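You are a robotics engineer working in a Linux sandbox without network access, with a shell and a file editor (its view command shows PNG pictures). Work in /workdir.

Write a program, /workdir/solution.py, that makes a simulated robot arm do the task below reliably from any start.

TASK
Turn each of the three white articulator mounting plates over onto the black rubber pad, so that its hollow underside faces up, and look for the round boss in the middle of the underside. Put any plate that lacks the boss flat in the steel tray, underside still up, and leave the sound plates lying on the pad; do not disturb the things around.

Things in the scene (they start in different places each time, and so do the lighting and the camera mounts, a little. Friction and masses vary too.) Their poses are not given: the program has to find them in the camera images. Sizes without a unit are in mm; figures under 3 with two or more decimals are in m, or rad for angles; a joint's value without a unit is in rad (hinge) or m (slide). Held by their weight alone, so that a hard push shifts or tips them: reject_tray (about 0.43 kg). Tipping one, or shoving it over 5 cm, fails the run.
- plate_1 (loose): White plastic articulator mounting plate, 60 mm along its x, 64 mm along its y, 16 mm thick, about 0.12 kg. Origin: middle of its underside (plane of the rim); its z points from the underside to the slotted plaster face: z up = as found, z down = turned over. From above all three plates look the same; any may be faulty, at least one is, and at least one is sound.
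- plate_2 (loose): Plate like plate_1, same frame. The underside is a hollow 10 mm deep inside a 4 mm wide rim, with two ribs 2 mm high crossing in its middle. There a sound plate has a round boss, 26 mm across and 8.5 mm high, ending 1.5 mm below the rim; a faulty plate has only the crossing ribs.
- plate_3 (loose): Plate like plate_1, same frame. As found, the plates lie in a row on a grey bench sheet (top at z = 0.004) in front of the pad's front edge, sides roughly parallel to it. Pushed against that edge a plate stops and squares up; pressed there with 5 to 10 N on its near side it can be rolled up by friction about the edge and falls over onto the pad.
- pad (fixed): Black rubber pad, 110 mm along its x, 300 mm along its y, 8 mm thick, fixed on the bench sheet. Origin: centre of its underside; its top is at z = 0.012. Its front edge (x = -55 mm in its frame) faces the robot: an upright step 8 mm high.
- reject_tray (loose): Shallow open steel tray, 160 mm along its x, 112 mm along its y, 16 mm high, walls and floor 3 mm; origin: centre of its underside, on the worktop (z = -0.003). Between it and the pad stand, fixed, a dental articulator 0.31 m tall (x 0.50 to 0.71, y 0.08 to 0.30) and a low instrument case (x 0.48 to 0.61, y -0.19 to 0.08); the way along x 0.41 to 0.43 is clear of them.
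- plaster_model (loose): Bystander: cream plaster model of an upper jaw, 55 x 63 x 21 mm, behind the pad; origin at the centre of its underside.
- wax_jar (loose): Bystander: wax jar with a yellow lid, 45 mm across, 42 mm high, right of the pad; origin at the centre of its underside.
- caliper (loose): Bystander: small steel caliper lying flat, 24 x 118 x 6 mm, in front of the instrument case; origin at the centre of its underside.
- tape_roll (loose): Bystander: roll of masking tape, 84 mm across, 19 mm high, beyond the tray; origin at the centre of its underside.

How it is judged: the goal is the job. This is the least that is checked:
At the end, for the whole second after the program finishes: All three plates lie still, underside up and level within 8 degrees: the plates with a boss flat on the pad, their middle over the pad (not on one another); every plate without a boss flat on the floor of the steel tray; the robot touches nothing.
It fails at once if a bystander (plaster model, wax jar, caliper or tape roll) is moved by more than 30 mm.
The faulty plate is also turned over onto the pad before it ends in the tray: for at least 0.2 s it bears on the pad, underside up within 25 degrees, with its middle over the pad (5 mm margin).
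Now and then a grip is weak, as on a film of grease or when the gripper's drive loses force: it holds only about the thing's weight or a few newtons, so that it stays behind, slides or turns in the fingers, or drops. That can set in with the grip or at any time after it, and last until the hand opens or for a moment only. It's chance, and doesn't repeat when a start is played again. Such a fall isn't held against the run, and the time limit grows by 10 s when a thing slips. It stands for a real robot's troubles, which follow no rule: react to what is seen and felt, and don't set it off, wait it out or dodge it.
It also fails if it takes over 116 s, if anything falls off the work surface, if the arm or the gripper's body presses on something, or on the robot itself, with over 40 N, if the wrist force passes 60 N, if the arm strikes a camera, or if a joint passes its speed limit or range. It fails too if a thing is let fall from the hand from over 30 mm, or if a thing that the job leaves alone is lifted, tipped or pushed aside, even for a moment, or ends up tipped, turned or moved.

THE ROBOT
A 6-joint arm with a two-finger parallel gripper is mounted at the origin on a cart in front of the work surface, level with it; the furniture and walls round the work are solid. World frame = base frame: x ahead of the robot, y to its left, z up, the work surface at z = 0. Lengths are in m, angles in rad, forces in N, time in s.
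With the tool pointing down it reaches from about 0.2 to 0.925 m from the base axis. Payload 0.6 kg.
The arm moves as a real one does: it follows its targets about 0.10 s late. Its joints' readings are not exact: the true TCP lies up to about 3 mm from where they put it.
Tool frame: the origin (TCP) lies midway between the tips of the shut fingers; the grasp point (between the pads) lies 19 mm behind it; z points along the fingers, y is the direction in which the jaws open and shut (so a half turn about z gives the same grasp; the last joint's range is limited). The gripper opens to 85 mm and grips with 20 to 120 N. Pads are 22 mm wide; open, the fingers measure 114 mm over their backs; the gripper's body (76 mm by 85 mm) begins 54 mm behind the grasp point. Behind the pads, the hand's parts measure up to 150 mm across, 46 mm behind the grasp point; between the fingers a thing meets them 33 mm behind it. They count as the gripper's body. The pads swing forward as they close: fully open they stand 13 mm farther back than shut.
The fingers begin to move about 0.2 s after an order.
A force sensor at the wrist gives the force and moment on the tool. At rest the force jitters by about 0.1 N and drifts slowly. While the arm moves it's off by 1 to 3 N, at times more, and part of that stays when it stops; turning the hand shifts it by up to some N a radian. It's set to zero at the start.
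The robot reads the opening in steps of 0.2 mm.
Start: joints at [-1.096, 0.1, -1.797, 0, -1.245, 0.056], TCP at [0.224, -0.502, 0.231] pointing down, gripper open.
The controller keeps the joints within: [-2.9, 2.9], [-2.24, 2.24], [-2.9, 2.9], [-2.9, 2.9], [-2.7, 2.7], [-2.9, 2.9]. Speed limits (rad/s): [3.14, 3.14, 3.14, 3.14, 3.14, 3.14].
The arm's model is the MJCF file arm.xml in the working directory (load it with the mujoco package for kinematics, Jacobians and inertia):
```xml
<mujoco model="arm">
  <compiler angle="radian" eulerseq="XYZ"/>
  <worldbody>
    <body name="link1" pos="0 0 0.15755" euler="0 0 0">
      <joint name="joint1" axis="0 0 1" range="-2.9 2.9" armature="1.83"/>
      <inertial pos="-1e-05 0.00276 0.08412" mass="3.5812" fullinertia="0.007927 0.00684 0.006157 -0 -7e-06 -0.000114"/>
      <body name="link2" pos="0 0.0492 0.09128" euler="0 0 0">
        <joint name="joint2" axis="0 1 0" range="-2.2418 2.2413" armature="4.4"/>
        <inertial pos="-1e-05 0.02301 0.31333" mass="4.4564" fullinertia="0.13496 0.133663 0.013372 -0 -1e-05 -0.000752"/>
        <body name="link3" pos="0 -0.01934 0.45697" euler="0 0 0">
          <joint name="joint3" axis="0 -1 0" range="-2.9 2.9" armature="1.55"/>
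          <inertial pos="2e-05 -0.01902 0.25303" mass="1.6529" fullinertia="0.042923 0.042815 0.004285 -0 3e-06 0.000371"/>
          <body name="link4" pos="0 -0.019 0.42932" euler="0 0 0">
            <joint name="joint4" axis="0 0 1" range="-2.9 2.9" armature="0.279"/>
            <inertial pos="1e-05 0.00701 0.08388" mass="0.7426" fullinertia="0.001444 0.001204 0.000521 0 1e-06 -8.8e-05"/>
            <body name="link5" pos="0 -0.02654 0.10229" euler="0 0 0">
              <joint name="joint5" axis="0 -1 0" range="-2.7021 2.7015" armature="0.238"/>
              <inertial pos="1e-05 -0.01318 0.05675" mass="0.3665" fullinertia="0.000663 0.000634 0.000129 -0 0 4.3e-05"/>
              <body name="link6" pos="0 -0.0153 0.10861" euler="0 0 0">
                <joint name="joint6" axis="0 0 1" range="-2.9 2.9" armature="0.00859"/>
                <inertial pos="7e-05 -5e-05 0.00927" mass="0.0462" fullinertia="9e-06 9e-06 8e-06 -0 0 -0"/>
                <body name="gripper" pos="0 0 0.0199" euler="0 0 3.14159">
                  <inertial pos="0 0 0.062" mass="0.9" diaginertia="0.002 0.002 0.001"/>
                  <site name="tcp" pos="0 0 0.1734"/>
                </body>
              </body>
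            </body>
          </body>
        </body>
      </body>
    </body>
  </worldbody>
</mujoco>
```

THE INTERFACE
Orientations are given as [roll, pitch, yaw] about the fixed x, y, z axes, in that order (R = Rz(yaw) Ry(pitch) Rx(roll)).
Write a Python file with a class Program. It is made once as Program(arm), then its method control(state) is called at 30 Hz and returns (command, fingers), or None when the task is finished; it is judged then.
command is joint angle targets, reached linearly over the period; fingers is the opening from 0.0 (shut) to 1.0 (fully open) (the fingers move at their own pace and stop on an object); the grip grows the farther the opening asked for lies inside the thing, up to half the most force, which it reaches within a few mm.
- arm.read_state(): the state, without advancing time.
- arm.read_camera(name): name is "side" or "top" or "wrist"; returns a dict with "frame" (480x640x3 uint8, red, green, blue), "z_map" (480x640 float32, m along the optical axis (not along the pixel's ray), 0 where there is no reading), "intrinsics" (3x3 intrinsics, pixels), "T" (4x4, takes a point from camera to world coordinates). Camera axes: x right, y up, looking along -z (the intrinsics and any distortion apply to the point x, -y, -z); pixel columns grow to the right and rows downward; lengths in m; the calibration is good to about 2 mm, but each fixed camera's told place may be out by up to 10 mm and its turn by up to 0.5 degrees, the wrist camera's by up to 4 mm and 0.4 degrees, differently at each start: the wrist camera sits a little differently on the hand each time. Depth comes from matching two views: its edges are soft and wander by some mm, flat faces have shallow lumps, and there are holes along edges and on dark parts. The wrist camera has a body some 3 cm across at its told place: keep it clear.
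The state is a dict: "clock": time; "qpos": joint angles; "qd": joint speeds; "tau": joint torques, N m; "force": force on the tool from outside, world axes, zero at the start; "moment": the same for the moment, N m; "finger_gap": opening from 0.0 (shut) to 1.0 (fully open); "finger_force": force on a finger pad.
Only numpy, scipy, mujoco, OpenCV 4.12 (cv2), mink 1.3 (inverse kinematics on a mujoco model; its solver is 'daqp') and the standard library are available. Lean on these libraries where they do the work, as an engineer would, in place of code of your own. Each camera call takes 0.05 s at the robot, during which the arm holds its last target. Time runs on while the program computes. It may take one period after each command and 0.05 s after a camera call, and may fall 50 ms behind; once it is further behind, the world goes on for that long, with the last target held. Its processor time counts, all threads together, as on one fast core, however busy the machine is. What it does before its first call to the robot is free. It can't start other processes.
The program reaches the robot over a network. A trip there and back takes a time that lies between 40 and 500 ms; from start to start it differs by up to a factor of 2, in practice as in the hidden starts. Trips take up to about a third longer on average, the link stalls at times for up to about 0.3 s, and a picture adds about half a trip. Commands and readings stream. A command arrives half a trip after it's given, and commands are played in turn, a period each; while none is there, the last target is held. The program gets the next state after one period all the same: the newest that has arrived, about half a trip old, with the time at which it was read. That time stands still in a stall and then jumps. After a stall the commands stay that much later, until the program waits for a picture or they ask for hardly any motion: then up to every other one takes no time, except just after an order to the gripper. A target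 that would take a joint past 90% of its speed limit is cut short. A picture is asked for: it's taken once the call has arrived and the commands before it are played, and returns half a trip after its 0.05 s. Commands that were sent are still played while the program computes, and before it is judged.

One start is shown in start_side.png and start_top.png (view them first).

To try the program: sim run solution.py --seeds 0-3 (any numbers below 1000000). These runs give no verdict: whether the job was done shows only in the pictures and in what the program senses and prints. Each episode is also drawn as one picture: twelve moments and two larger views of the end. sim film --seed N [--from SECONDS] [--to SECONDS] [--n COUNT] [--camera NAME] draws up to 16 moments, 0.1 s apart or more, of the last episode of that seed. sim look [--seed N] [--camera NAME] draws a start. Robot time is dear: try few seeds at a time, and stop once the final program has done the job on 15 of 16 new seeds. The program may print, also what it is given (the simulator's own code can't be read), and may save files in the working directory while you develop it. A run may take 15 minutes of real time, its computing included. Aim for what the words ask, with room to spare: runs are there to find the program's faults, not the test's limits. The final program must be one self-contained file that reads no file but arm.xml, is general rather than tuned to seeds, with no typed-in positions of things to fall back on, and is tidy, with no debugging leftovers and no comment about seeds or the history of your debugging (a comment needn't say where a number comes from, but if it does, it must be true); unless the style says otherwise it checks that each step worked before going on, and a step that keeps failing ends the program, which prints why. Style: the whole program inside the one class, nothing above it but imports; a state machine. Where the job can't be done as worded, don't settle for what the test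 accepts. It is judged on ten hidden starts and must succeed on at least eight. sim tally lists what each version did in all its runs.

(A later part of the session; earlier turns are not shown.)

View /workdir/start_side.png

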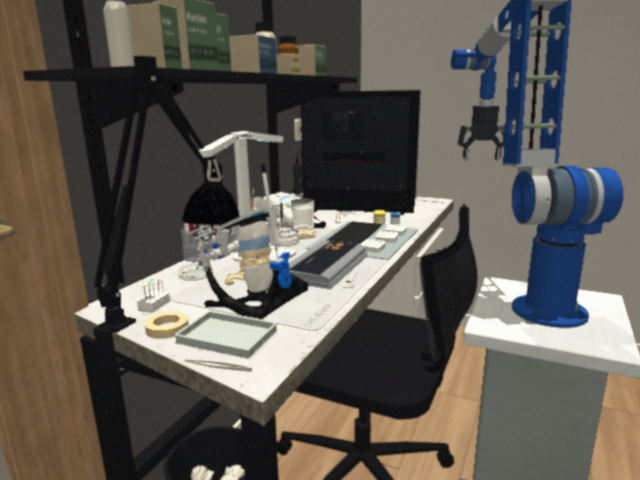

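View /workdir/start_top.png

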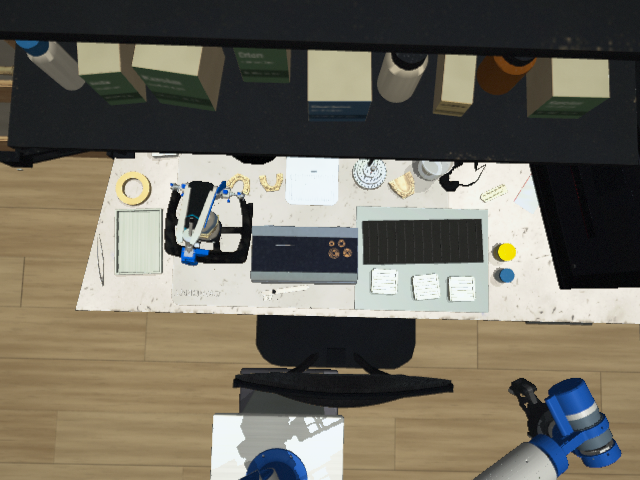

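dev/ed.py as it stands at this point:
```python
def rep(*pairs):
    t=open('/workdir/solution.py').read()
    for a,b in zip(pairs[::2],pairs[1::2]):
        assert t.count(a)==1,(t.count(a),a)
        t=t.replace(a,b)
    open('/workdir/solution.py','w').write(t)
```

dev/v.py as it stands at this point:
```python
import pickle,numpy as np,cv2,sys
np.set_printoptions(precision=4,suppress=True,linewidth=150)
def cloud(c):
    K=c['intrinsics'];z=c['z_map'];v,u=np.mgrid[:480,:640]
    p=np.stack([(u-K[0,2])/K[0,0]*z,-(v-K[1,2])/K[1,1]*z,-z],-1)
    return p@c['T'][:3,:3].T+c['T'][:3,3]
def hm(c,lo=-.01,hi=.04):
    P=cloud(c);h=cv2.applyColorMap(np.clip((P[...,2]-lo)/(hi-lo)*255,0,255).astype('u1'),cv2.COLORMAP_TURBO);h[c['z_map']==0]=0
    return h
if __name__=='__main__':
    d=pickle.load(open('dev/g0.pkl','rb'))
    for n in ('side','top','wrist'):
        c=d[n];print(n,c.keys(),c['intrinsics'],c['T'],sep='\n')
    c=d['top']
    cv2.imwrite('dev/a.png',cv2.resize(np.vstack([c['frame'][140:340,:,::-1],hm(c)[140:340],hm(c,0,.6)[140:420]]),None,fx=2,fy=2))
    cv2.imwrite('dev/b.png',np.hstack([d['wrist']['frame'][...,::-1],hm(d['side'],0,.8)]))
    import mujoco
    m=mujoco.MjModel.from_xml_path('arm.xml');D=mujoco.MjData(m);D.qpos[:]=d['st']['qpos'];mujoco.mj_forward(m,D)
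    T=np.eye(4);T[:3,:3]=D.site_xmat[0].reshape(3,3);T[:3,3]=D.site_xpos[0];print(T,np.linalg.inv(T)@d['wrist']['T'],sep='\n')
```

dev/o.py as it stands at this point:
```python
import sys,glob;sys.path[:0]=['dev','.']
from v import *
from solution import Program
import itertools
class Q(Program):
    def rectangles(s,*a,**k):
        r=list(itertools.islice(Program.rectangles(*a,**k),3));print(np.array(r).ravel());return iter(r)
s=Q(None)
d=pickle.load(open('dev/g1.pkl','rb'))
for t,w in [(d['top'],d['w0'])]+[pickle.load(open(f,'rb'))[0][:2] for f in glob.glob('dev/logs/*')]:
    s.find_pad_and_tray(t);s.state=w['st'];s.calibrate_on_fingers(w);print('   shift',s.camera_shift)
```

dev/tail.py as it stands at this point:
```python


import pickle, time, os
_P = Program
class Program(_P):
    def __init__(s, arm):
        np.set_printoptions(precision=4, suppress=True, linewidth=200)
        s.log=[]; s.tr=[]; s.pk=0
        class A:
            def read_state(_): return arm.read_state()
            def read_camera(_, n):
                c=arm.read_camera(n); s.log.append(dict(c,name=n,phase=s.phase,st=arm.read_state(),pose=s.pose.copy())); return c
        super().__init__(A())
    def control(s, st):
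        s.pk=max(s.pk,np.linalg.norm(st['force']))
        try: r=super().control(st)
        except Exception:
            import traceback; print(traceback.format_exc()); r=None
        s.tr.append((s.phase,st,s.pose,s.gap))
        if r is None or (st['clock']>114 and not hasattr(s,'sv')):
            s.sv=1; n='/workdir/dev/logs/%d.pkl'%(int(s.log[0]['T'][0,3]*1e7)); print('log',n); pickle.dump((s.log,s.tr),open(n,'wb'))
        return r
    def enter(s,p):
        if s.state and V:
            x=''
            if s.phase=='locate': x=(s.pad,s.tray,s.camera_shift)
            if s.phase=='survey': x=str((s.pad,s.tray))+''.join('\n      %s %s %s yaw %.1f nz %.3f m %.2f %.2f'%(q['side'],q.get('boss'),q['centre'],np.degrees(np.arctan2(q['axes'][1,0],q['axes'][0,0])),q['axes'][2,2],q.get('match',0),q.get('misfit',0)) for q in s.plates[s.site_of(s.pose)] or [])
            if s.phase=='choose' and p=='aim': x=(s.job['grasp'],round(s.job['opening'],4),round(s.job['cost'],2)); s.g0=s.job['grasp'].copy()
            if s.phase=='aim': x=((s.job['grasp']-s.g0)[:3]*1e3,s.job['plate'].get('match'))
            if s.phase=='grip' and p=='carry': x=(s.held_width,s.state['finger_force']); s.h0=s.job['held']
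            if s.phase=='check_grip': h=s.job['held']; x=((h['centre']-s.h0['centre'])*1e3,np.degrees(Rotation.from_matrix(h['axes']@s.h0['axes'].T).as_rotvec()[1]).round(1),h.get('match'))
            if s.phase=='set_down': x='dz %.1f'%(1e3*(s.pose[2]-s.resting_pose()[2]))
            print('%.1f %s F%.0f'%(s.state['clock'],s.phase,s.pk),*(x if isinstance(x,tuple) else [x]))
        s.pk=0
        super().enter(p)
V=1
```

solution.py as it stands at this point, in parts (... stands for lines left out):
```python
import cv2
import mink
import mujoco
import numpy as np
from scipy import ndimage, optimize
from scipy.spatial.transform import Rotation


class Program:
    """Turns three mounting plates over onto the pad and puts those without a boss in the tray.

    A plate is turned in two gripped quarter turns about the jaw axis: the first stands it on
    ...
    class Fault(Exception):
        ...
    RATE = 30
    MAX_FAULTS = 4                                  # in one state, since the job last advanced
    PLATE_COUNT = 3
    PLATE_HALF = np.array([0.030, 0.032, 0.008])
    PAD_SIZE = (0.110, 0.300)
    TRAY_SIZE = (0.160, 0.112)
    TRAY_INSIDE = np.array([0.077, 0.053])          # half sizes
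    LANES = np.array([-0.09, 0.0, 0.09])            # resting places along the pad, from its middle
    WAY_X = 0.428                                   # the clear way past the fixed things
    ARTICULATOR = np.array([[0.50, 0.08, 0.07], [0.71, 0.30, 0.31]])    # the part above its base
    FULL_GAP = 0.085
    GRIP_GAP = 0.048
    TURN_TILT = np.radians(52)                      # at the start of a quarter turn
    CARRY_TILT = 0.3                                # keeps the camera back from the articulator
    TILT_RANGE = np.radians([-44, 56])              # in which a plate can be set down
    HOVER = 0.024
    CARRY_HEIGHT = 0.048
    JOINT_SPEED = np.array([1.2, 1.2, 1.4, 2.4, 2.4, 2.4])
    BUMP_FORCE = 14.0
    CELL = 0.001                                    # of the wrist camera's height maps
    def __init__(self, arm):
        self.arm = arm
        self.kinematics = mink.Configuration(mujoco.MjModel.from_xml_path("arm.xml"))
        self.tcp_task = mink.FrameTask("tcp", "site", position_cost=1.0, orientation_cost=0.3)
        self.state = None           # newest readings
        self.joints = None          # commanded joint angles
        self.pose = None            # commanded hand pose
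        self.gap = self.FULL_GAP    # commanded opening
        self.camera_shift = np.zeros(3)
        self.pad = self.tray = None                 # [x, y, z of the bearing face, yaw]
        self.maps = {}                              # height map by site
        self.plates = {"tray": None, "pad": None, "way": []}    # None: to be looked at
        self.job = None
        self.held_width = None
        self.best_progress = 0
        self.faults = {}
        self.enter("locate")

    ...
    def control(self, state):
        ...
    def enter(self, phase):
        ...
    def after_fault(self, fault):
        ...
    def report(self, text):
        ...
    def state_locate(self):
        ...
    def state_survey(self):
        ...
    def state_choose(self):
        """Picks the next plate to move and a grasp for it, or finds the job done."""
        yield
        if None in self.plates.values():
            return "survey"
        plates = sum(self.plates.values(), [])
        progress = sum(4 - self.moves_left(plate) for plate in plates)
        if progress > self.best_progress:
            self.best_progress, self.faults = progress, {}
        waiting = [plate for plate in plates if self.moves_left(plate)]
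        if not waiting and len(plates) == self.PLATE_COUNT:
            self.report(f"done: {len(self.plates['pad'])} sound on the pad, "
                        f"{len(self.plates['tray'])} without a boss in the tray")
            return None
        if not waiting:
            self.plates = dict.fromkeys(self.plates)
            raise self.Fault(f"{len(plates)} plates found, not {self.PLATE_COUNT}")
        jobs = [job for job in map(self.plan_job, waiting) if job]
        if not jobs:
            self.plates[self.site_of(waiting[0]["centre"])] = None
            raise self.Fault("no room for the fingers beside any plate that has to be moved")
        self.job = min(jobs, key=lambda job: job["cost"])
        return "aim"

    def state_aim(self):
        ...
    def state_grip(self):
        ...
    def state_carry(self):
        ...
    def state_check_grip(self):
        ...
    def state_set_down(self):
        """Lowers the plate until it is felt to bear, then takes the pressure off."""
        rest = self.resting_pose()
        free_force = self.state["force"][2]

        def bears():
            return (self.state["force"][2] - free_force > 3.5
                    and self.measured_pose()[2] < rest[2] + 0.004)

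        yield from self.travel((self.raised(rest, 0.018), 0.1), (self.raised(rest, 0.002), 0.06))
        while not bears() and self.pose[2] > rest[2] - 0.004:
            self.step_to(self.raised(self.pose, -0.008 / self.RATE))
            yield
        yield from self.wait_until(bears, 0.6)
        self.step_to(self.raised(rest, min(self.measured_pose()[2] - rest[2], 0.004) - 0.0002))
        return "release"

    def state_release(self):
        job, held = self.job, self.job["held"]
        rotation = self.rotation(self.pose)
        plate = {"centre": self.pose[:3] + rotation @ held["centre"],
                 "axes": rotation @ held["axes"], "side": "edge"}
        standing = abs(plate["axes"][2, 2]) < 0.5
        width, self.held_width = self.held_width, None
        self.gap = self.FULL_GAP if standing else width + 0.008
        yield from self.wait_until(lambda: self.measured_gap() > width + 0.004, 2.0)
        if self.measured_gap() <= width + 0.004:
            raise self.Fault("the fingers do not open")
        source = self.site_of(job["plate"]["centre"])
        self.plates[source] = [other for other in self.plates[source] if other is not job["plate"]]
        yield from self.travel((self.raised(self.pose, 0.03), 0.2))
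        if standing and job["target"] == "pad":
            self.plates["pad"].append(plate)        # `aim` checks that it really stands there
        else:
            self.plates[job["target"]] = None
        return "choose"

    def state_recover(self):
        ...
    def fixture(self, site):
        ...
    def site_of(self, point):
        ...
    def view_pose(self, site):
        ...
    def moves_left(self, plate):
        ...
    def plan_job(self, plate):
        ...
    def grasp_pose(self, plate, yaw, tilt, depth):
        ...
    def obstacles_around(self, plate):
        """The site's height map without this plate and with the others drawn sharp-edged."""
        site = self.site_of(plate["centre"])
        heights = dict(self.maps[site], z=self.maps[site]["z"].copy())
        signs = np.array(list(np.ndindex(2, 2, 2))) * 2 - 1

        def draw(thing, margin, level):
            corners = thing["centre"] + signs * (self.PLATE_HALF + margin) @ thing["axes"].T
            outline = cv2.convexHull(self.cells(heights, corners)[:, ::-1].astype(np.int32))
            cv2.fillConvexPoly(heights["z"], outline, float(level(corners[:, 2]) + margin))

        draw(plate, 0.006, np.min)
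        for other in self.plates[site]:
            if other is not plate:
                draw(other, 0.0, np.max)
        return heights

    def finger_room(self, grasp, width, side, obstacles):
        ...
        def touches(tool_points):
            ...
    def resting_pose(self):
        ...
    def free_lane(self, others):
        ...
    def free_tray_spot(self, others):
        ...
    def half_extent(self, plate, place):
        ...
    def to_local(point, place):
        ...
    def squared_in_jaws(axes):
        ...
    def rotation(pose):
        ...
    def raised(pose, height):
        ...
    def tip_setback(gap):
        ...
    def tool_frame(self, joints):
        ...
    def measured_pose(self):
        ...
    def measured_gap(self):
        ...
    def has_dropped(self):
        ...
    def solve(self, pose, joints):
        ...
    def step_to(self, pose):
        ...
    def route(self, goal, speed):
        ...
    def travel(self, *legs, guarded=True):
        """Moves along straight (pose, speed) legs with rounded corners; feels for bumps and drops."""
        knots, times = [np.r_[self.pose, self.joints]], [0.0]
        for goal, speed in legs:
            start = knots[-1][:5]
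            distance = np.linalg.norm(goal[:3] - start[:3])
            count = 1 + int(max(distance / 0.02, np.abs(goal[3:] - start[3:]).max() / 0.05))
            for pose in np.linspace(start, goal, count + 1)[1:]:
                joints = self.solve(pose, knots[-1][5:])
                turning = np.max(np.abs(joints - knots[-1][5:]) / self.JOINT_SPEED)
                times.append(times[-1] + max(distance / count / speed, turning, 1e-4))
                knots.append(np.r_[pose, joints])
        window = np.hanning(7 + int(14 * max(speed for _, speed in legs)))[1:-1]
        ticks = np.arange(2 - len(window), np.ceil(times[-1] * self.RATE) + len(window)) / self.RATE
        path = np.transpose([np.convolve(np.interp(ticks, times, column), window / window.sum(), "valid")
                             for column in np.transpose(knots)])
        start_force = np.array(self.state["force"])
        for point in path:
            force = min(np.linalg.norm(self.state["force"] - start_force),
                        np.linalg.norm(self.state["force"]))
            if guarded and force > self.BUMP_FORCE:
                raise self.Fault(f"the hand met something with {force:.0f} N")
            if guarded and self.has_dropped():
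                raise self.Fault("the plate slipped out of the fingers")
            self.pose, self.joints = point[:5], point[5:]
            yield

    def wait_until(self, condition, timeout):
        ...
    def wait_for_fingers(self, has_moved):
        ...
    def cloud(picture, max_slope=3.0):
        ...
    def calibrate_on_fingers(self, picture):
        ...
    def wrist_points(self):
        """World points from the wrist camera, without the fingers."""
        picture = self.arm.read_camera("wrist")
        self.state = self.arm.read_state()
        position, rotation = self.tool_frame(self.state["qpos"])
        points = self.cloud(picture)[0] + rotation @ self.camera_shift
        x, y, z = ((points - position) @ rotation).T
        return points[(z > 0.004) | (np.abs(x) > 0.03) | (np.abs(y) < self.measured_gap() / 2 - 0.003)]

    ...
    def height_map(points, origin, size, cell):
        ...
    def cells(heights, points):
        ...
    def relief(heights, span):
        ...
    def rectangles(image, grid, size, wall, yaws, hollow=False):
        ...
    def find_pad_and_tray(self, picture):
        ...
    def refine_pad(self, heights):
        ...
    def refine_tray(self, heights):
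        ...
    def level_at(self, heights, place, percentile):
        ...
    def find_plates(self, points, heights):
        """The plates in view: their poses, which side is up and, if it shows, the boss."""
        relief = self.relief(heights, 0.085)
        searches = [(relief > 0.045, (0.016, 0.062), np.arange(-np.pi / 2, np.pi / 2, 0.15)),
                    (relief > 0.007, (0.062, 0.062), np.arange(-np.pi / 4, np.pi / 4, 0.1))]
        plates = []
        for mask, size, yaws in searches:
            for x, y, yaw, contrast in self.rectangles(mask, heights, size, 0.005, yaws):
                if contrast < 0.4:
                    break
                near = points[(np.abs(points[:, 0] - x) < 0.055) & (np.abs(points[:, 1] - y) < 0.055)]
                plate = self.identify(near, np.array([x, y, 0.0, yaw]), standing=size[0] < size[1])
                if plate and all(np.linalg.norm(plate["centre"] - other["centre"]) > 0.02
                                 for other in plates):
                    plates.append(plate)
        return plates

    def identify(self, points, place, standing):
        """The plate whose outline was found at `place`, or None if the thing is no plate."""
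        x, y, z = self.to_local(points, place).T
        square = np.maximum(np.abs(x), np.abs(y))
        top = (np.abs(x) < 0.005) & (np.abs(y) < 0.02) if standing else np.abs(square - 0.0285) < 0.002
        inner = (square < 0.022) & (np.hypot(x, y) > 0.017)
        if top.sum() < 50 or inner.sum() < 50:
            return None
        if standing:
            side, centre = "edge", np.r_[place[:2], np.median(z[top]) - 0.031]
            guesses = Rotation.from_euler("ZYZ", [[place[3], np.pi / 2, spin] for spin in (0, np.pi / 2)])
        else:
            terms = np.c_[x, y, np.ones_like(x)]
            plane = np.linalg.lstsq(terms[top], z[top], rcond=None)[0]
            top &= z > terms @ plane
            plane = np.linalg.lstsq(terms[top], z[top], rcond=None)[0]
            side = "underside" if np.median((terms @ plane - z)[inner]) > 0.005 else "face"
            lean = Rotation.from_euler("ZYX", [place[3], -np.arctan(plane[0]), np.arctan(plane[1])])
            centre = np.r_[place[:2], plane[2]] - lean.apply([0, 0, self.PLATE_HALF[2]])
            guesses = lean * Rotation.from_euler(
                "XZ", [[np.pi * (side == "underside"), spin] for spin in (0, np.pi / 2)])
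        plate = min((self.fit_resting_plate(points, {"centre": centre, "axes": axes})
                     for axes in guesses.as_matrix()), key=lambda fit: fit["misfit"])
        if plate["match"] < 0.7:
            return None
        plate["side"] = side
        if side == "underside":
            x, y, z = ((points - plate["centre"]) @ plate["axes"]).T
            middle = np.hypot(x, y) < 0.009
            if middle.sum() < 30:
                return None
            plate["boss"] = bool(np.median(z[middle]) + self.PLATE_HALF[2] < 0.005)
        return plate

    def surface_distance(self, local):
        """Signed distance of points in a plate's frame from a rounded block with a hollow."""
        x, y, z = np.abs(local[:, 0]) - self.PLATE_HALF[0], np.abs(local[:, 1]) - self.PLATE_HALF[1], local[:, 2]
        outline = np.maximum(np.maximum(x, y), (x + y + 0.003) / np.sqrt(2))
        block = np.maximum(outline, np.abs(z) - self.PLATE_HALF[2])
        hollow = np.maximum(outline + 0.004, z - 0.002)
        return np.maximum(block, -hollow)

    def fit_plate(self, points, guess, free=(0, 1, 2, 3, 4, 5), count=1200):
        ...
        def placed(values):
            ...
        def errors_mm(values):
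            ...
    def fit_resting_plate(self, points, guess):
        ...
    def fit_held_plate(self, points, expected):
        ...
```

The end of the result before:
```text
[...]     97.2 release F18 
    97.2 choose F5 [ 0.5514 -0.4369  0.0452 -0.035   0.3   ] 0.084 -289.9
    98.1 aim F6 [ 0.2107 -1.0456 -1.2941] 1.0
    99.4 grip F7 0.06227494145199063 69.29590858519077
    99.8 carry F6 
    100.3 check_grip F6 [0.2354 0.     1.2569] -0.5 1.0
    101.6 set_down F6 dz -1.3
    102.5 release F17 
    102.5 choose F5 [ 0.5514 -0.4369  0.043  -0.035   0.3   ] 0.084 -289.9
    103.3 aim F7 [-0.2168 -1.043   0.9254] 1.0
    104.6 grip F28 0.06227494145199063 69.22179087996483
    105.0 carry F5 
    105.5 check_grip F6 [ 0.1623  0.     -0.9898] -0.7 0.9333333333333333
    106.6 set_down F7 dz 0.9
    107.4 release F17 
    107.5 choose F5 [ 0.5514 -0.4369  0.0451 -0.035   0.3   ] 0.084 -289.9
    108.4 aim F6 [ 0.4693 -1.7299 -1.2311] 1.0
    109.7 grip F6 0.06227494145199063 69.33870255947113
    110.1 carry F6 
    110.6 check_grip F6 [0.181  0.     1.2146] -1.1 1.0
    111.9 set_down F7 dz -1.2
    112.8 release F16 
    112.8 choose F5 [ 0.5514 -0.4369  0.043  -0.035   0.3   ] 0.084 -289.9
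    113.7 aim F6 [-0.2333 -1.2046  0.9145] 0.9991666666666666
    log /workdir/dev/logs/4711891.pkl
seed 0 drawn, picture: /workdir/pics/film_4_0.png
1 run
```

```bash
cd /workdir; PYTHONPATH=dev python - <<'E'
from ed import rep
rep('''        return points[(z > 0.004) | (np.abs(x) > 0.03) | (np.abs(y) < self.measured_gap() / 2 - 0.003)]
''','''        hand = (z < 0.004) & (np.abs(x) < 0.035) & (np.abs(y) < 0.09)
        if self.held_width:
            hand &= (np.abs(y) > self.held_width / 2) | (z < -0.058)
        return points[~hand]
''',
'''        if progress > self.best_progress:
            self.best_progress, self.faults = progress, {}
''','''        if progress > self.best_progress:
            self.best_progress, self.faults, self.idle_moves = progress, {}, 0
        if self.idle_moves >= self.MAX_FAULTS:
            self.report("giving up, moving the plates does not advance the job")
            return None
''',
'''        self.best_progress = 0
''','''        self.best_progress = 0
        self.idle_moves = 0
''',
'''        source = self.site_of(job["plate"]["centre"])
''','''        self.idle_moves += 1
        source = self.site_of(job["plate"]["centre"])
''',
'''        if plate["match"] < 0.7:
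            return None
''','''        if plate["match"] < 0.8 or not self.is_whole_and_resting(plate, points):
            return None
''',
'''    def surface_distance(self''','''    def is_whole_and_resting(self, plate, points):
        """Tells a plate from parts of other things: it rests on what is around, all corners there."""
        bottom = plate["centre"][2] - np.abs(plate["axes"][2]) @ self.PLATE_HALF
        if not -0.003 < bottom - np.percentile(points[points[:, 2] > -0.01, 2], 10) < 0.02:
            return False
        corners = self.corners(plate, -0.003)
        upper = corners[np.argsort(corners[:, 2])[4:]]
        local = np.abs((points - plate["centre"]) @ plate["axes"]) - self.PLATE_HALF
        outside = local.max(axis=1)[points[:, 2] > plate["centre"][2] + 0.003]
        return (bottom < 0.03 and distance.cdist(upper, points).min(axis=1).max() < 0.006
                and np.sum((outside > 0.005) & (outside < 0.012)) < np.sum(outside < 0.005))

    def corners(self, plate, margin):
        signs = np.array(list(np.ndindex(2, 2, 2))) * 2 - 1
        return plate["centre"] + signs * (self.PLATE_HALF + margin) @ plate["axes"].T

    def surface_distance(self''',
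'''        signs = np.array(list(np.ndindex(2, 2, 2))) * 2 - 1

        def draw''','''
        def draw''',
'''thing["centre"] + signs * (self.PLATE_HALF + margin) @ thing["axes"].T''','self.corners(thing, margin)',
'from scipy.spatial.transform','from scipy.spatial import distance\nfrom scipy.spatial.transform',
'''            distance = np.linalg.norm(goal[:3] - start[:3])
            count = 1 + int(max(distance /''','''            length = np.linalg.norm(goal[:3] - start[:3])
            count = 1 + int(max(length /''','max(distance / count','max(length / count',
'''                near = points[(np.abs''','''                if np.all((self.ARTICULATOR[0, :2] < [x, y]) & ([x, y] < self.ARTICULATOR[1, :2])):
                    continue
                near = points[(np.abs''',
'-0.008 / self.RATE','-0.005 / self.RATE')
t=open('dev/tail.py').read()
t=t.replace("pickle.dump((s.log,s.tr),open(n,'wb'))","pickle.dump(s.tr,open(n,'wb')); [pickle.dump(c,open(n[:-4]+'_%02d.pic'%i,'wb')) for i,c in enumerate(s.log)]").replace("if r is None or (st['clock']>114 and not hasattr(s,'sv')):","if st['clock']>125: r=None\n        if r is None:")
open('dev/tail.py','w').write(t)
E
rm dev/logs/*; df -h . | tail -1; cat solution.py dev/tail.py > dev/t.py; sim run dev/t.py --seeds 0
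```

```text
/dev/vda        252G  2.1G   80G   3% /
seed 0: ran (71.73 s, 1.36 s of it while the program computed)
  peaks (forces smoothed over 0.04 s; joint_speed as a share of its limit): {'wrist_N': 11.66, 'joint_speed': 0.74}
  printed:
    0.0 locate F0 [ 0.588 -0.348  0.    -0.05 ] [ 0.548  0.36   0.    -0.   ] [ 0.0004 -0.001   0.0042]
    3.5 survey F9 (array([ 0.588, -0.348,  0.   , -0.05 ]), array([ 0.54  ,  0.358 , -0.0014, -0.02  ]))
    3.7 choose F6 
    6.1 survey F9 (array([ 0.584 , -0.348 ,  0.0109, -0.035 ]), array([ 0.54  ,  0.358 , -0.0014, -0.02  ]))
          face None [ 0.4783 -0.4388  0.0094] yaw -6.7 nz 1.000 m 1.00 0.28
          face None [ 0.4811 -0.3431  0.0098] yaw -2.6 nz 1.000 m 0.99 0.28
          face None [ 0.4685 -0.252   0.01  ] yaw 0.5 nz 1.000 m 0.99 0.28
    6.3 choose F6 [ 0.4918 -0.4404  0.0103 -0.1168  0.9076] 0.0741 0.0
    7.8 aim F6 [0.1749 1.7643 0.5155] 0.9625
    9.3 grip F7 0.06203905152224824 66.19578153826296
    10.9 carry F7 
    11.4 check_grip F5 [0.8521 0.     1.5929] 1.6 0.97
    12.8 set_down F6 dz -0.2
    13.7 release F11 
    13.7 choose F5 [ 0.549  -0.4368  0.0302 -0.035   0.9076] 0.084 -300.0
    15.5 aim F8 [ 1.8117  0.9404 -0.1952] 0.9558333333333333
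    16.9 grip F23 0.06180316159250585 69.00644637644291
    18.3 carry F8 
    18.8 check_grip F5 [0.8104 0.     0.1951] -2.8 0.9533333333333334
    19.9 set_down F6 dz 1.2
    20.8 release F11 
    20.9 choose F5 
    22.4 survey F7 (array([ 0.584 , -0.348 ,  0.0109, -0.035 ]), array([ 0.54  ,  0.358 , -0.0014, -0.02  ]))
          face None [ 0.469  -0.2516  0.01  ] yaw -1.5 nz 1.000 m 1.00 0.26
          face None [ 0.4792 -0.3443  0.0097] yaw 86.5 nz 1.000 m 1.00 0.29
          underside False [ 0.5674 -0.437   0.0187] yaw 2.3 nz -1.000 m 0.95 0.25
    22.7 choose F6 [ 0.4827 -0.2517  0.0109 -0.0256  0.9076] 0.0735 0.0
    24.4 aim F8 [ 0.3539  0.8341 -0.4419] 0.9591666666666666
    26.1 grip F6 0.06203905152224824 65.4274320602417
    27.9 carry F8 
    28.4 check_grip F5 [1.3467 0.     2.1035] 1.9 0.9791666666666666
    30.3 set_down F8 dz -2.0
    31.3 release F13 
    31.4 choose F5 [ 0.5553 -0.2569  0.0285 -0.035   0.9076] 0.084 -300.0
    33.5 aim F7 [ 1.2193 -0.6179  1.1854] 0.9616666666666667
    34.9 grip F21 0.06180316159250585 66.99099009856582
    36.4 carry F8 
    36.9 check_grip F6 [ 0.0838  0.     -1.4829] -1.7 0.955
    37.8 set_down F8 dz 2.8
    38.6 release F11 
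    38.6 choose F5 
    40.1 survey F7 (array([ 0.584 , -0.348 ,  0.0109, -0.035 ]), array([ 0.54  ,  0.358 , -0.0014, -0.02  ]))
          face None [ 0.4813 -0.346   0.0098] yaw -4.2 nz 1.000 m 1.00 0.26
          underside True [ 0.5722 -0.2559  0.0192] yaw 0.0 nz -1.000 m 0.96 0.26
          underside False [ 0.5671 -0.4363  0.0186] yaw -0.9 nz -1.000 m 0.95 0.26
    40.3 choose F6 [ 0.4949 -0.3471  0.0106 -0.0741  0.9076] 0.074 0.0
    41.8 aim F7 [-0.1164  0.8114 -0.0746] 0.965
    43.3 grip F8 0.06203905152224824 66.77221119403839
    45.0 carry F7 
    45.6 check_grip F7 [1.688  0.     2.0619] 1.6 0.9925
    47.5 set_down F8 dz -2.4
    48.4 release F12 
    48.4 choose F5 [ 0.5521 -0.3466  0.028  -0.035   0.9076] 0.0815 -300.0
    50.3 aim F7 [ 1.4302 -0.4299  1.8114] 0.9616666666666667
    51.8 grip F6 0.06180316159250585 68.06567542254925
    53.3 carry F7 
    53.8 check_grip F6 [1.7582 0.     3.4995] -3.4 0.9566666666666667
    56.0 set_down F7 dz -3.8
    56.8 release F9 
    56.9 choose F6 
    58.3 survey F8 (array([ 0.584 , -0.348 ,  0.0109, -0.035 ]), array([ 0.54  ,  0.358 , -0.0014, -0.02  ]))
          underside False [ 0.5672 -0.4363  0.0187] yaw 3.4 nz -1.000 m 0.96 0.24
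          underside True [ 0.5719 -0.256   0.0191] yaw 2.5 nz -1.000 m 0.95 0.25
          underside True [ 0.5686 -0.3467  0.0188] yaw -7.8 nz -1.000 m 0.96 0.23
    58.6 choose F5 [ 0.5717 -0.4361  0.012   0.059   0.3   ] 0.0741 110.18
    59.8 aim F7 [-1.0725 -0.9291  0.1425] 0.9725
    61.4 grip F30 0.06251083138173302 63.75577973696636
    66.0 carry F9 
    66.6 check_grip F6 [0.6373 0.     0.0403] 0.2 0.965
    67.7 set_down F6 dz 1.3
    68.6 release F10 
    68.7 choose F6 
    69.9 survey F7 (array([ 0.584 , -0.348 ,  0.0109, -0.035 ]), array([ 0.54  ,  0.358 , -0.0014, -0.    ]))
          underside False [0.5763 0.3597 0.0066] yaw -5.6 nz -1.000 m 0.95 0.24
    [ 70.2 s] done: 2 sound on the pad, 1 without a boss in the tray
    70.2 choose F6 
    log /workdir/dev/logs/4711891.pkl
seed 0 drawn, picture: /workdir/pics/film_5_0.png
1 run
```

View /workdir/pics/film_5_0.png

```bash
cd /workdir; cat > dev/show.py <<'E'
import sys;sys.path[:0]=['dev','.']
from v import *
I=[]
for i in sys.argv[2:]:
    c=pickle.load(open('dev/logs/%s_%02d.pic'%(sys.argv[1],int(i)),'rb'));f=c['frame'][...,::-1].copy()
    cv2.putText(f,'%s %.1f'%(c['phase'],c['st']['clock']),(5,20),0,.7,(0,0,255),2);I.append(f)
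if len(I)%2:I.append(hm(c,-.005,.03))
cv2.imwrite('dev/a.png',np.vstack([np.hstack(I[k:k+2]) for k in range(0,len(I),2)]))
E
python dev/show.py 4711891 5 6 7 17 18; python - <<'E'
import pickle,numpy as np
np.set_printoptions(precision=1,suppress=True)
tr=pickle.load(open('dev/logs/4711891.pkl','rb'))
for ph,st,p,g in tr:
    t=st['clock']
    if 36.9<t<38.2 or 60.9<t<61.5 or 55<t<56.4: print('%.2f'%t,ph,st['force'],'%.1f %.1f %.1f'%(p[2]*1e3,st['finger_gap']*85,st['finger_force']))
E
```

View /workdir/dev/a.png

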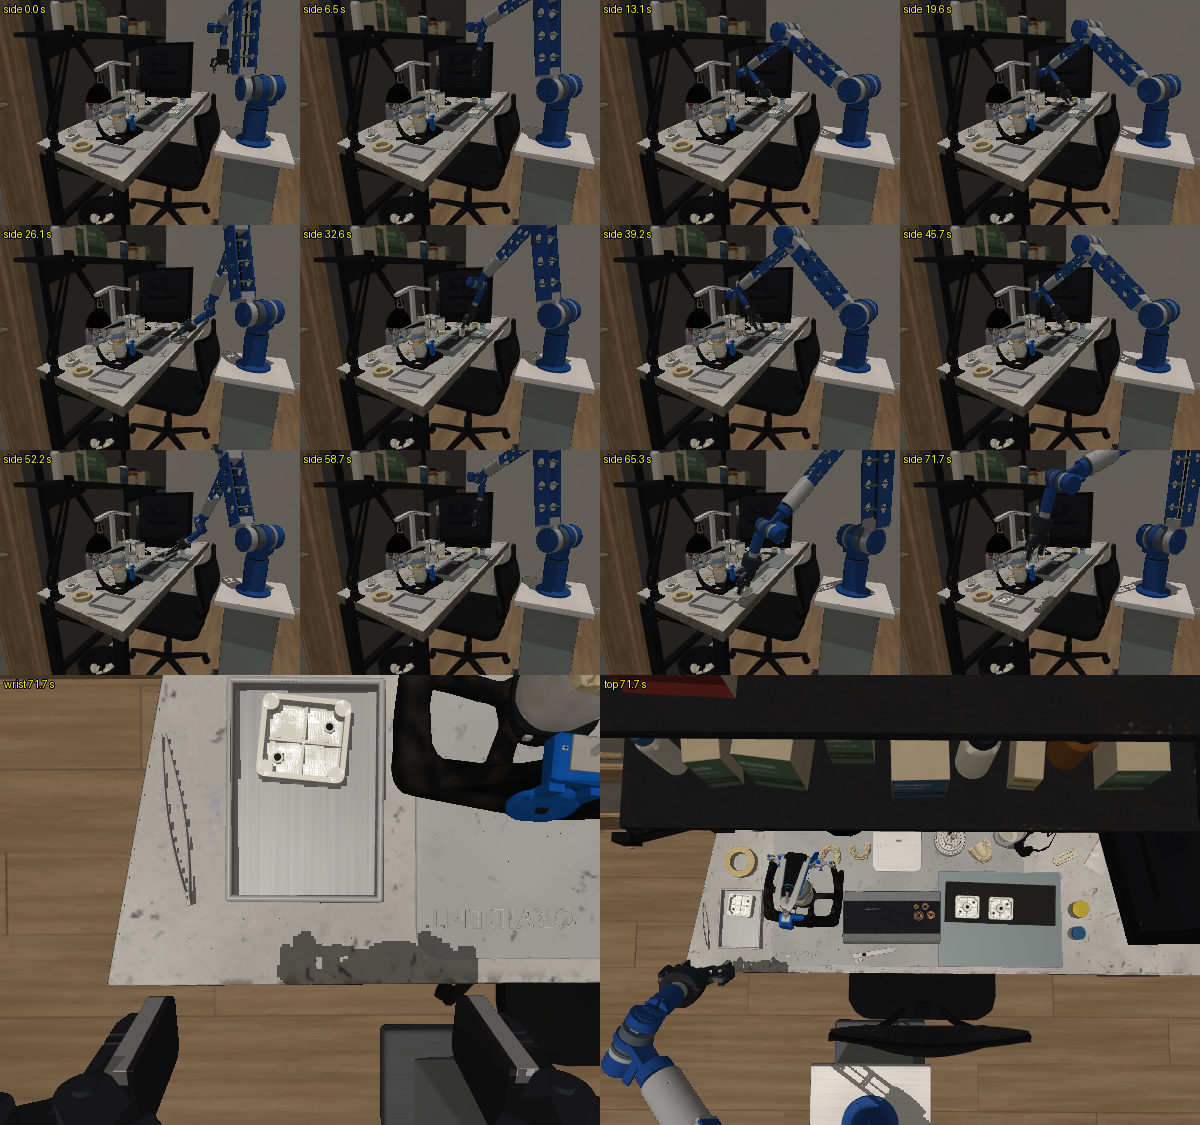

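```text
36.95 set_down [-4.1 -1.4  1.3] 39.7 61.8 66.8
36.98 set_down [-4.2 -1.6  1.3] 38.1 61.8 66.8
37.02 set_down [-4.2 -1.8  1. ] 35.7 61.8 66.8
37.04 set_down [-4.4 -2.2  0.7] 33.2 61.8 66.8
37.08 set_down [-4.6 -2.   0.8] 30.8 61.8 66.8
37.11 set_down [-4.7 -2.1  0.5] 28.6 61.8 66.8
37.15 set_down [-4.7 -2.1  0.9] 26.6 61.8 66.8
37.18 set_down [-4.6 -1.9  0.8] 24.6 61.8 66.8
37.23 set_down [-4.4 -2.2  0.9] 22.6 61.8 66.8
37.26 set_down [-4.5 -2.1  1.7] 20.7 61.8 66.8
37.29 set_down [-4.4 -2.2  1.2] 19.1 61.8 66.8
37.30 set_down [-4.4 -2.4  1.1] 17.9 61.8 66.8
37.33 set_down [-3.9 -1.9  1.7] 17.3 61.8 66.8
37.37 set_down [-4.1 -1.6  2.2] 17.1 61.8 66.8
37.39 set_down [-4.4 -2.6  1.1] 17.1 61.8 66.8
37.41 set_down [-4.1 -1.7  0.7] 16.9 61.8 66.8
37.44 set_down [-4.8 -2.1  0.4] 16.8 61.8 66.8
37.48 set_down [-5.3 -2.1  0.1] 16.6 61.8 66.8
37.53 set_down [-4.8 -2.3  0.7] 16.4 61.8 66.8
37.57 set_down [-4.6 -2.3  0.5] 16.3 61.8 66.8
37.62 set_down [-5.2 -2.5  0.3] 16.1 61.8 66.8
37.66 set_down [-5.1 -2.5  1. ] 15.9 61.8 66.8
37.68 set_down [-5.1 -2.   0.7] 15.8 61.8 66.8
37.72 set_down [-3.6 -2.2  2.8] 15.6 61.8 67.2
37.75 release [-1.6 -2.2  7.8] 17.9 61.8 67.5
37.79 release [-3.8 -1.3  6.9] 17.9 61.8 67.3
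37.83 release [-3.4 -1.4  6.4] 17.9 61.8 67.3
37.85 release [-3.7 -1.5  6.9] 17.9 61.8 67.3
37.85 release [-3.7 -1.5  6.9] 17.9 61.8 67.3
37.86 release [-3.9 -1.5  6.8] 17.9 61.8 67.3
37.89 release [-3.6 -1.2  7.8] 17.9 61.8 67.3
37.92 release [-3.4 -1.4  8.5] 17.9 61.8 67.4
37.98 release [-2.9 -1.1  9.9] 17.9 61.8 67.6
38.01 release [-2.9 -0.7 10.1] 17.9 61.8 67.6
38.08 release [-3.3 -0.6 10.1] 17.9 61.8 67.6
38.12 release [-3.7 -1.1  8.4] 17.9 61.8 67.5
38.14 release [-4.  -1.1  7.6] 17.9 61.8 67.3
38.17 release [-3.8 -1.4  7.2] 17.9 61.8 67.3
55.02 set_down [-5.3 -1.8  1.5] 17.8 61.8 70.0
55.05 set_down [-5.5 -1.7  1.1] 17.6 61.8 70.0
55.07 set_down [-5.1 -1.9  1.4] 17.5 61.8 70.0
55.10 set_down [-5.  -1.9  1.1] 17.3 61.8 70.0
55.13 set_down [-4.9 -2.2  1.3] 17.1 61.8 70.0
55.19 set_down [-4.8 -1.7  1.5] 17.0 61.8 70.0
55.23 set_down [-4.9 -1.7  1.2] 16.8 61.8 70.0
55.26 set_down [-5.1 -1.8  1.6] 16.6 61.8 70.0
55.29 set_down [-5.  -1.9  1.3] 16.5 61.8 70.0
55.33 set_down [-4.8 -1.9  1.6] 16.3 61.8 70.0
55.37 set_down [-4.4 -1.7  1.7] 16.1 61.8 70.0
55.40 set_down [-4.8 -1.5  1.7] 16.0 61.8 70.0
55.43 set_down [-4.7 -1.8  1.3] 15.8 61.8 70.0
55.47 set_down [-4.6 -1.4  1.7] 15.8 61.8 70.0
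55.50 set_down [-4.6 -1.8  1.6] 15.8 61.8 70.0
55.52 set_down [-4.4 -1.9  1.6] 15.8 61.8 70.0
55.55 set_down [-4.6 -1.8  1.6] 15.8 61.8 70.0
55.58 set_down [-4.7 -1.7  1.4] 15.8 61.8 70.0
55.62 set_down [-4.7 -2.1  1.6] 15.8 61.8 70.0
55.66 set_down [-4.5 -2.   1.5] 15.8 61.8 70.0
55.70 set_down [-4.5 -2.   2.1] 15.8 61.8 70.0
55.73 set_down [-3.9 -2.1  3.1] 15.8 61.8 70.1
55.77 set_down [-3.9 -2.   3.6] 15.8 61.8 70.2
55.77 set_down [-3.9 -1.9  4. ] 15.8 61.8 70.2
55.77 set_down [-3.9 -1.9  4. ] 15.8 61.8 70.2
55.81 set_down [-3.9 -1.9  4.1] 15.8 61.8 70.2
55.84 set_down [-3.7 -1.8  4.4] 15.8 61.8 70.2
55.93 set_down [-4.2 -1.7  4.8] 15.8 61.8 70.3
55.97 set_down [-4.3 -1.8  5. ] 15.8 61.8 70.3
56.00 release [-3.9 -1.8  5.4] 16.2 61.8 70.3
56.03 release [-4.1 -1.6  5.6] 16.2 61.8 70.3
56.06 release [-4.1 -1.5  5.7] 16.2 61.8 70.3
56.09 release [-4.2 -1.8  5.8] 16.2 61.8 70.4
56.12 release [-4.  -1.6  6.2] 16.2 61.8 70.4
56.16 release [-3.9 -1.5  6.5] 16.2 61.8 70.4
56.19 release [-4.  -1.6  6.5] 16.2 61.8 70.4
56.23 release [-4.1 -1.8  7.2] 16.2 61.8 70.4
56.25 release [-4.1 -1.6  7. ] 16.2 61.8 70.5
56.28 release [-4.3 -1.6  7.2] 16.2 61.8 70.5
56.32 release [-4.1 -1.5  7.2] 16.2 61.8 70.5
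56.32 release [-4.1 -1.5  7.2] 16.2 61.8 70.5
56.35 release [-3.9 -1.3  7.1] 16.2 61.8 70.5
56.38 release [-4.  -1.4  7.1] 16.2 61.8 70.5
60.93 grip [-4.3 -2.1 -0.7] 12.2 74.1 0.0
60.99 grip [-4.5 -2.6 -1.1] 12.2 74.1 0.0
61.02 grip [-4.6 -2.6 -1. ] 12.2 74.1 0.0
61.08 grip [-5.  -2.3 -1.5] 12.2 74.1 0.0
61.11 grip [-5.1 -2.5 -1.3] 12.2 74.1 0.0
61.13 grip [-4.8 -2.6 -1.4] 12.2 74.1 0.0
61.17 grip [-5.  -2.3 -1.2] 12.2 74.1 0.0
61.20 grip [-4.9 -2.2 -1.4] 12.2 74.1 0.0
61.24 grip [-4.8 -2.4 -1.7] 12.2 70.5 0.0
61.27 grip [-4.7 -2.5 -1.4] 12.2 66.0 0.1
61.30 grip [-19.    4.5  22.9] 12.2 62.7 59.0
61.33 grip [-6.5 -1.9  4.4] 12.2 62.5 62.5
61.36 grip [-6.8 -0.6  3.1] 12.2 62.5 63.8
61.39 carry [-7.2 -0.6  4.2] 12.2 62.5 63.8
61.40 carry [-7.4 -0.4  4.5] 12.7 62.5 63.8
61.43 carry [-7.4 -0.7  4.5] 13.8 62.5 63.8
61.47 carry [-7.2 -0.6  4.2] 15.8 62.5 63.8
```

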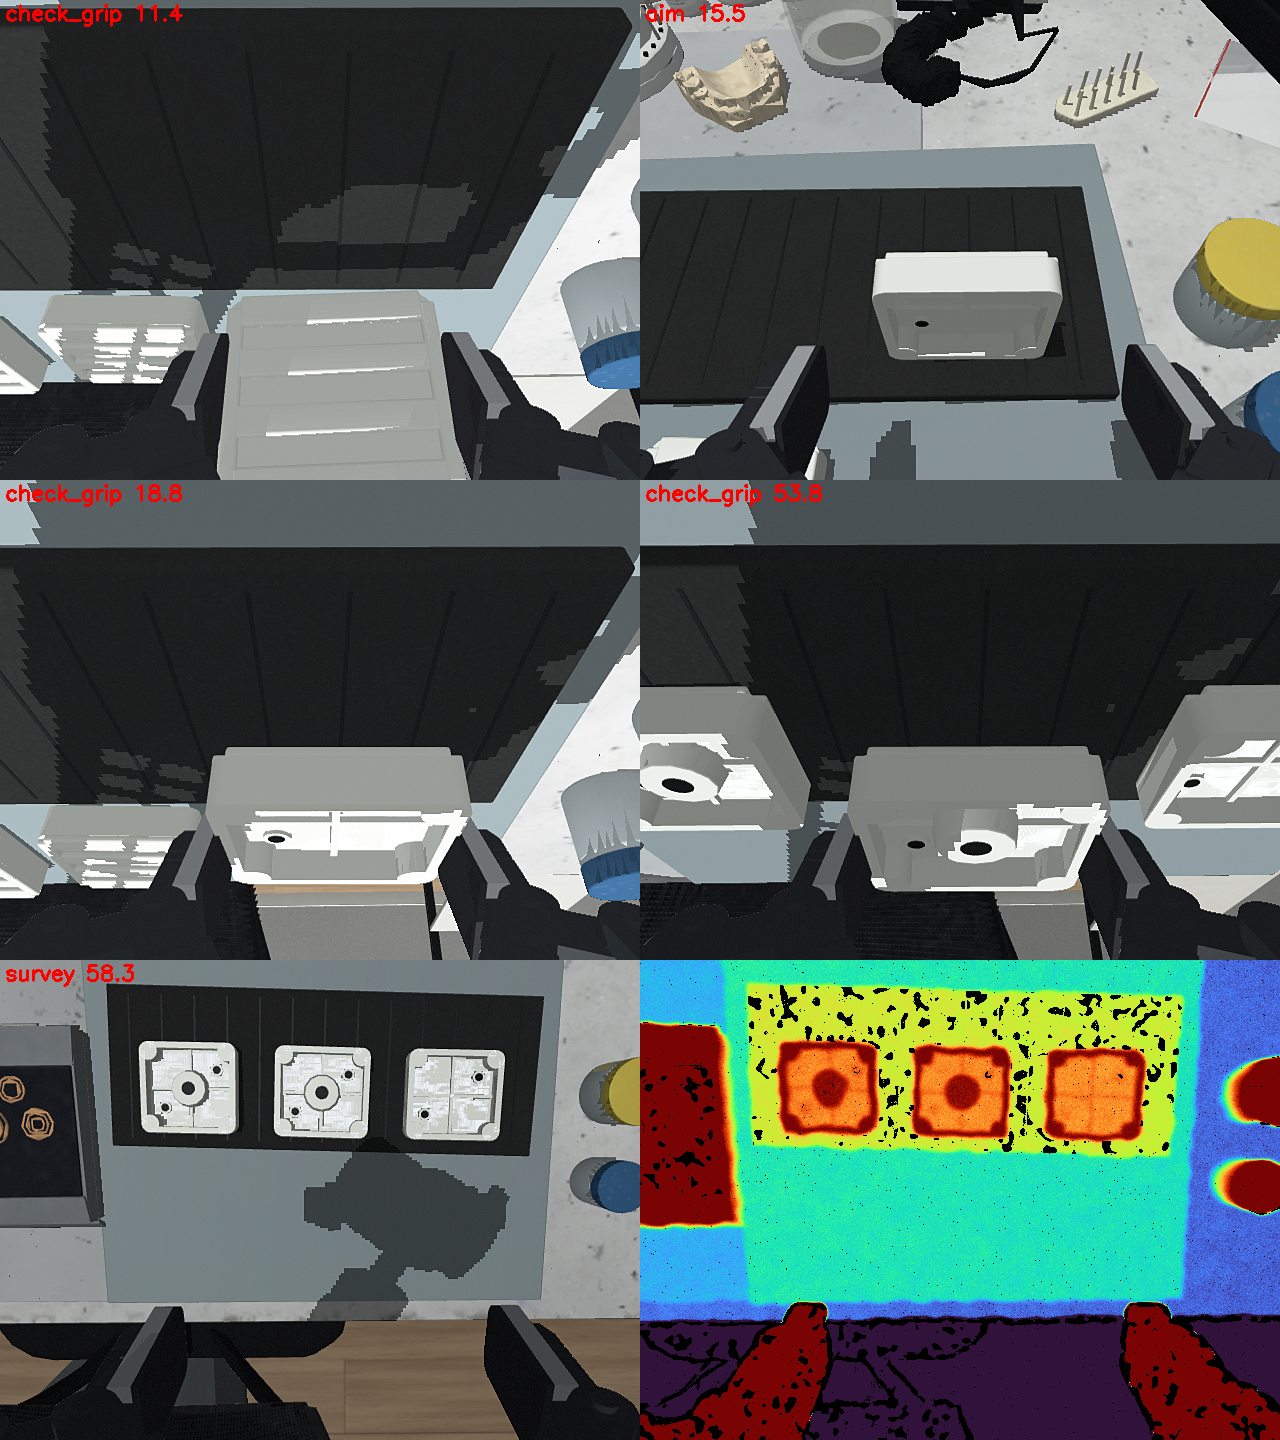

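```bash
cd /workdir; cat > dev/o.py <<'E'
import sys,glob;sys.path[:0]=['dev','.']
from v import *
from solution import Program
s=Program(None)
L=[pickle.load(open(f,'rb')) for f in sorted(glob.glob('dev/logs/4711891_*'))]
s.state=L[1]['st'];s.calibrate_on_fingers(L[1])
I=[]
for i in (4,5,6,7,17,12,19,20,15):
    c=L[i];p,R=s.tool_frame(c['st']['qpos']);im=np.full((480,480,3),255,'u1')
    for k in range(0,480,50):im[k]=220;im[:,k]=220
    for sl,col in((100,(0,160,255)),(3,(0,0,0))):
        P=(s.cloud(c,sl)[0]-p)@R+s.camera_shift
        P=P[(abs(abs(P[:,1])-.019)<.004)]@R.T
        o=np.array([0,0,-.012 if c['phase']!='aim' else .023])@R.T-[0,0,.018*(c['phase']=='aim')]
        u=((P[:,0]-o[0])*5000+240).astype(int);v=(240-(P[:,2]-o[2])*5000).astype(int);k=(u>=0)&(u<480)&(v>=0)&(v<480);im[v[k],u[k]]=col
    I.append(im)
cv2.imwrite('dev/a.png',np.vstack([np.hstack(I[k:k+3]) for k in (0,3,6)]))
cv2.imwrite('dev/b.png',cv2.resize(np.hstack([L[4]['frame'][200:440,200:460,::-1],L[3]['frame'][140:380,120:400,::-1]]),None,fx=2.5,fy=2.5))
E
python dev/o.py
```

View /workdir/dev/a.png

View /workdir/dev/b.png

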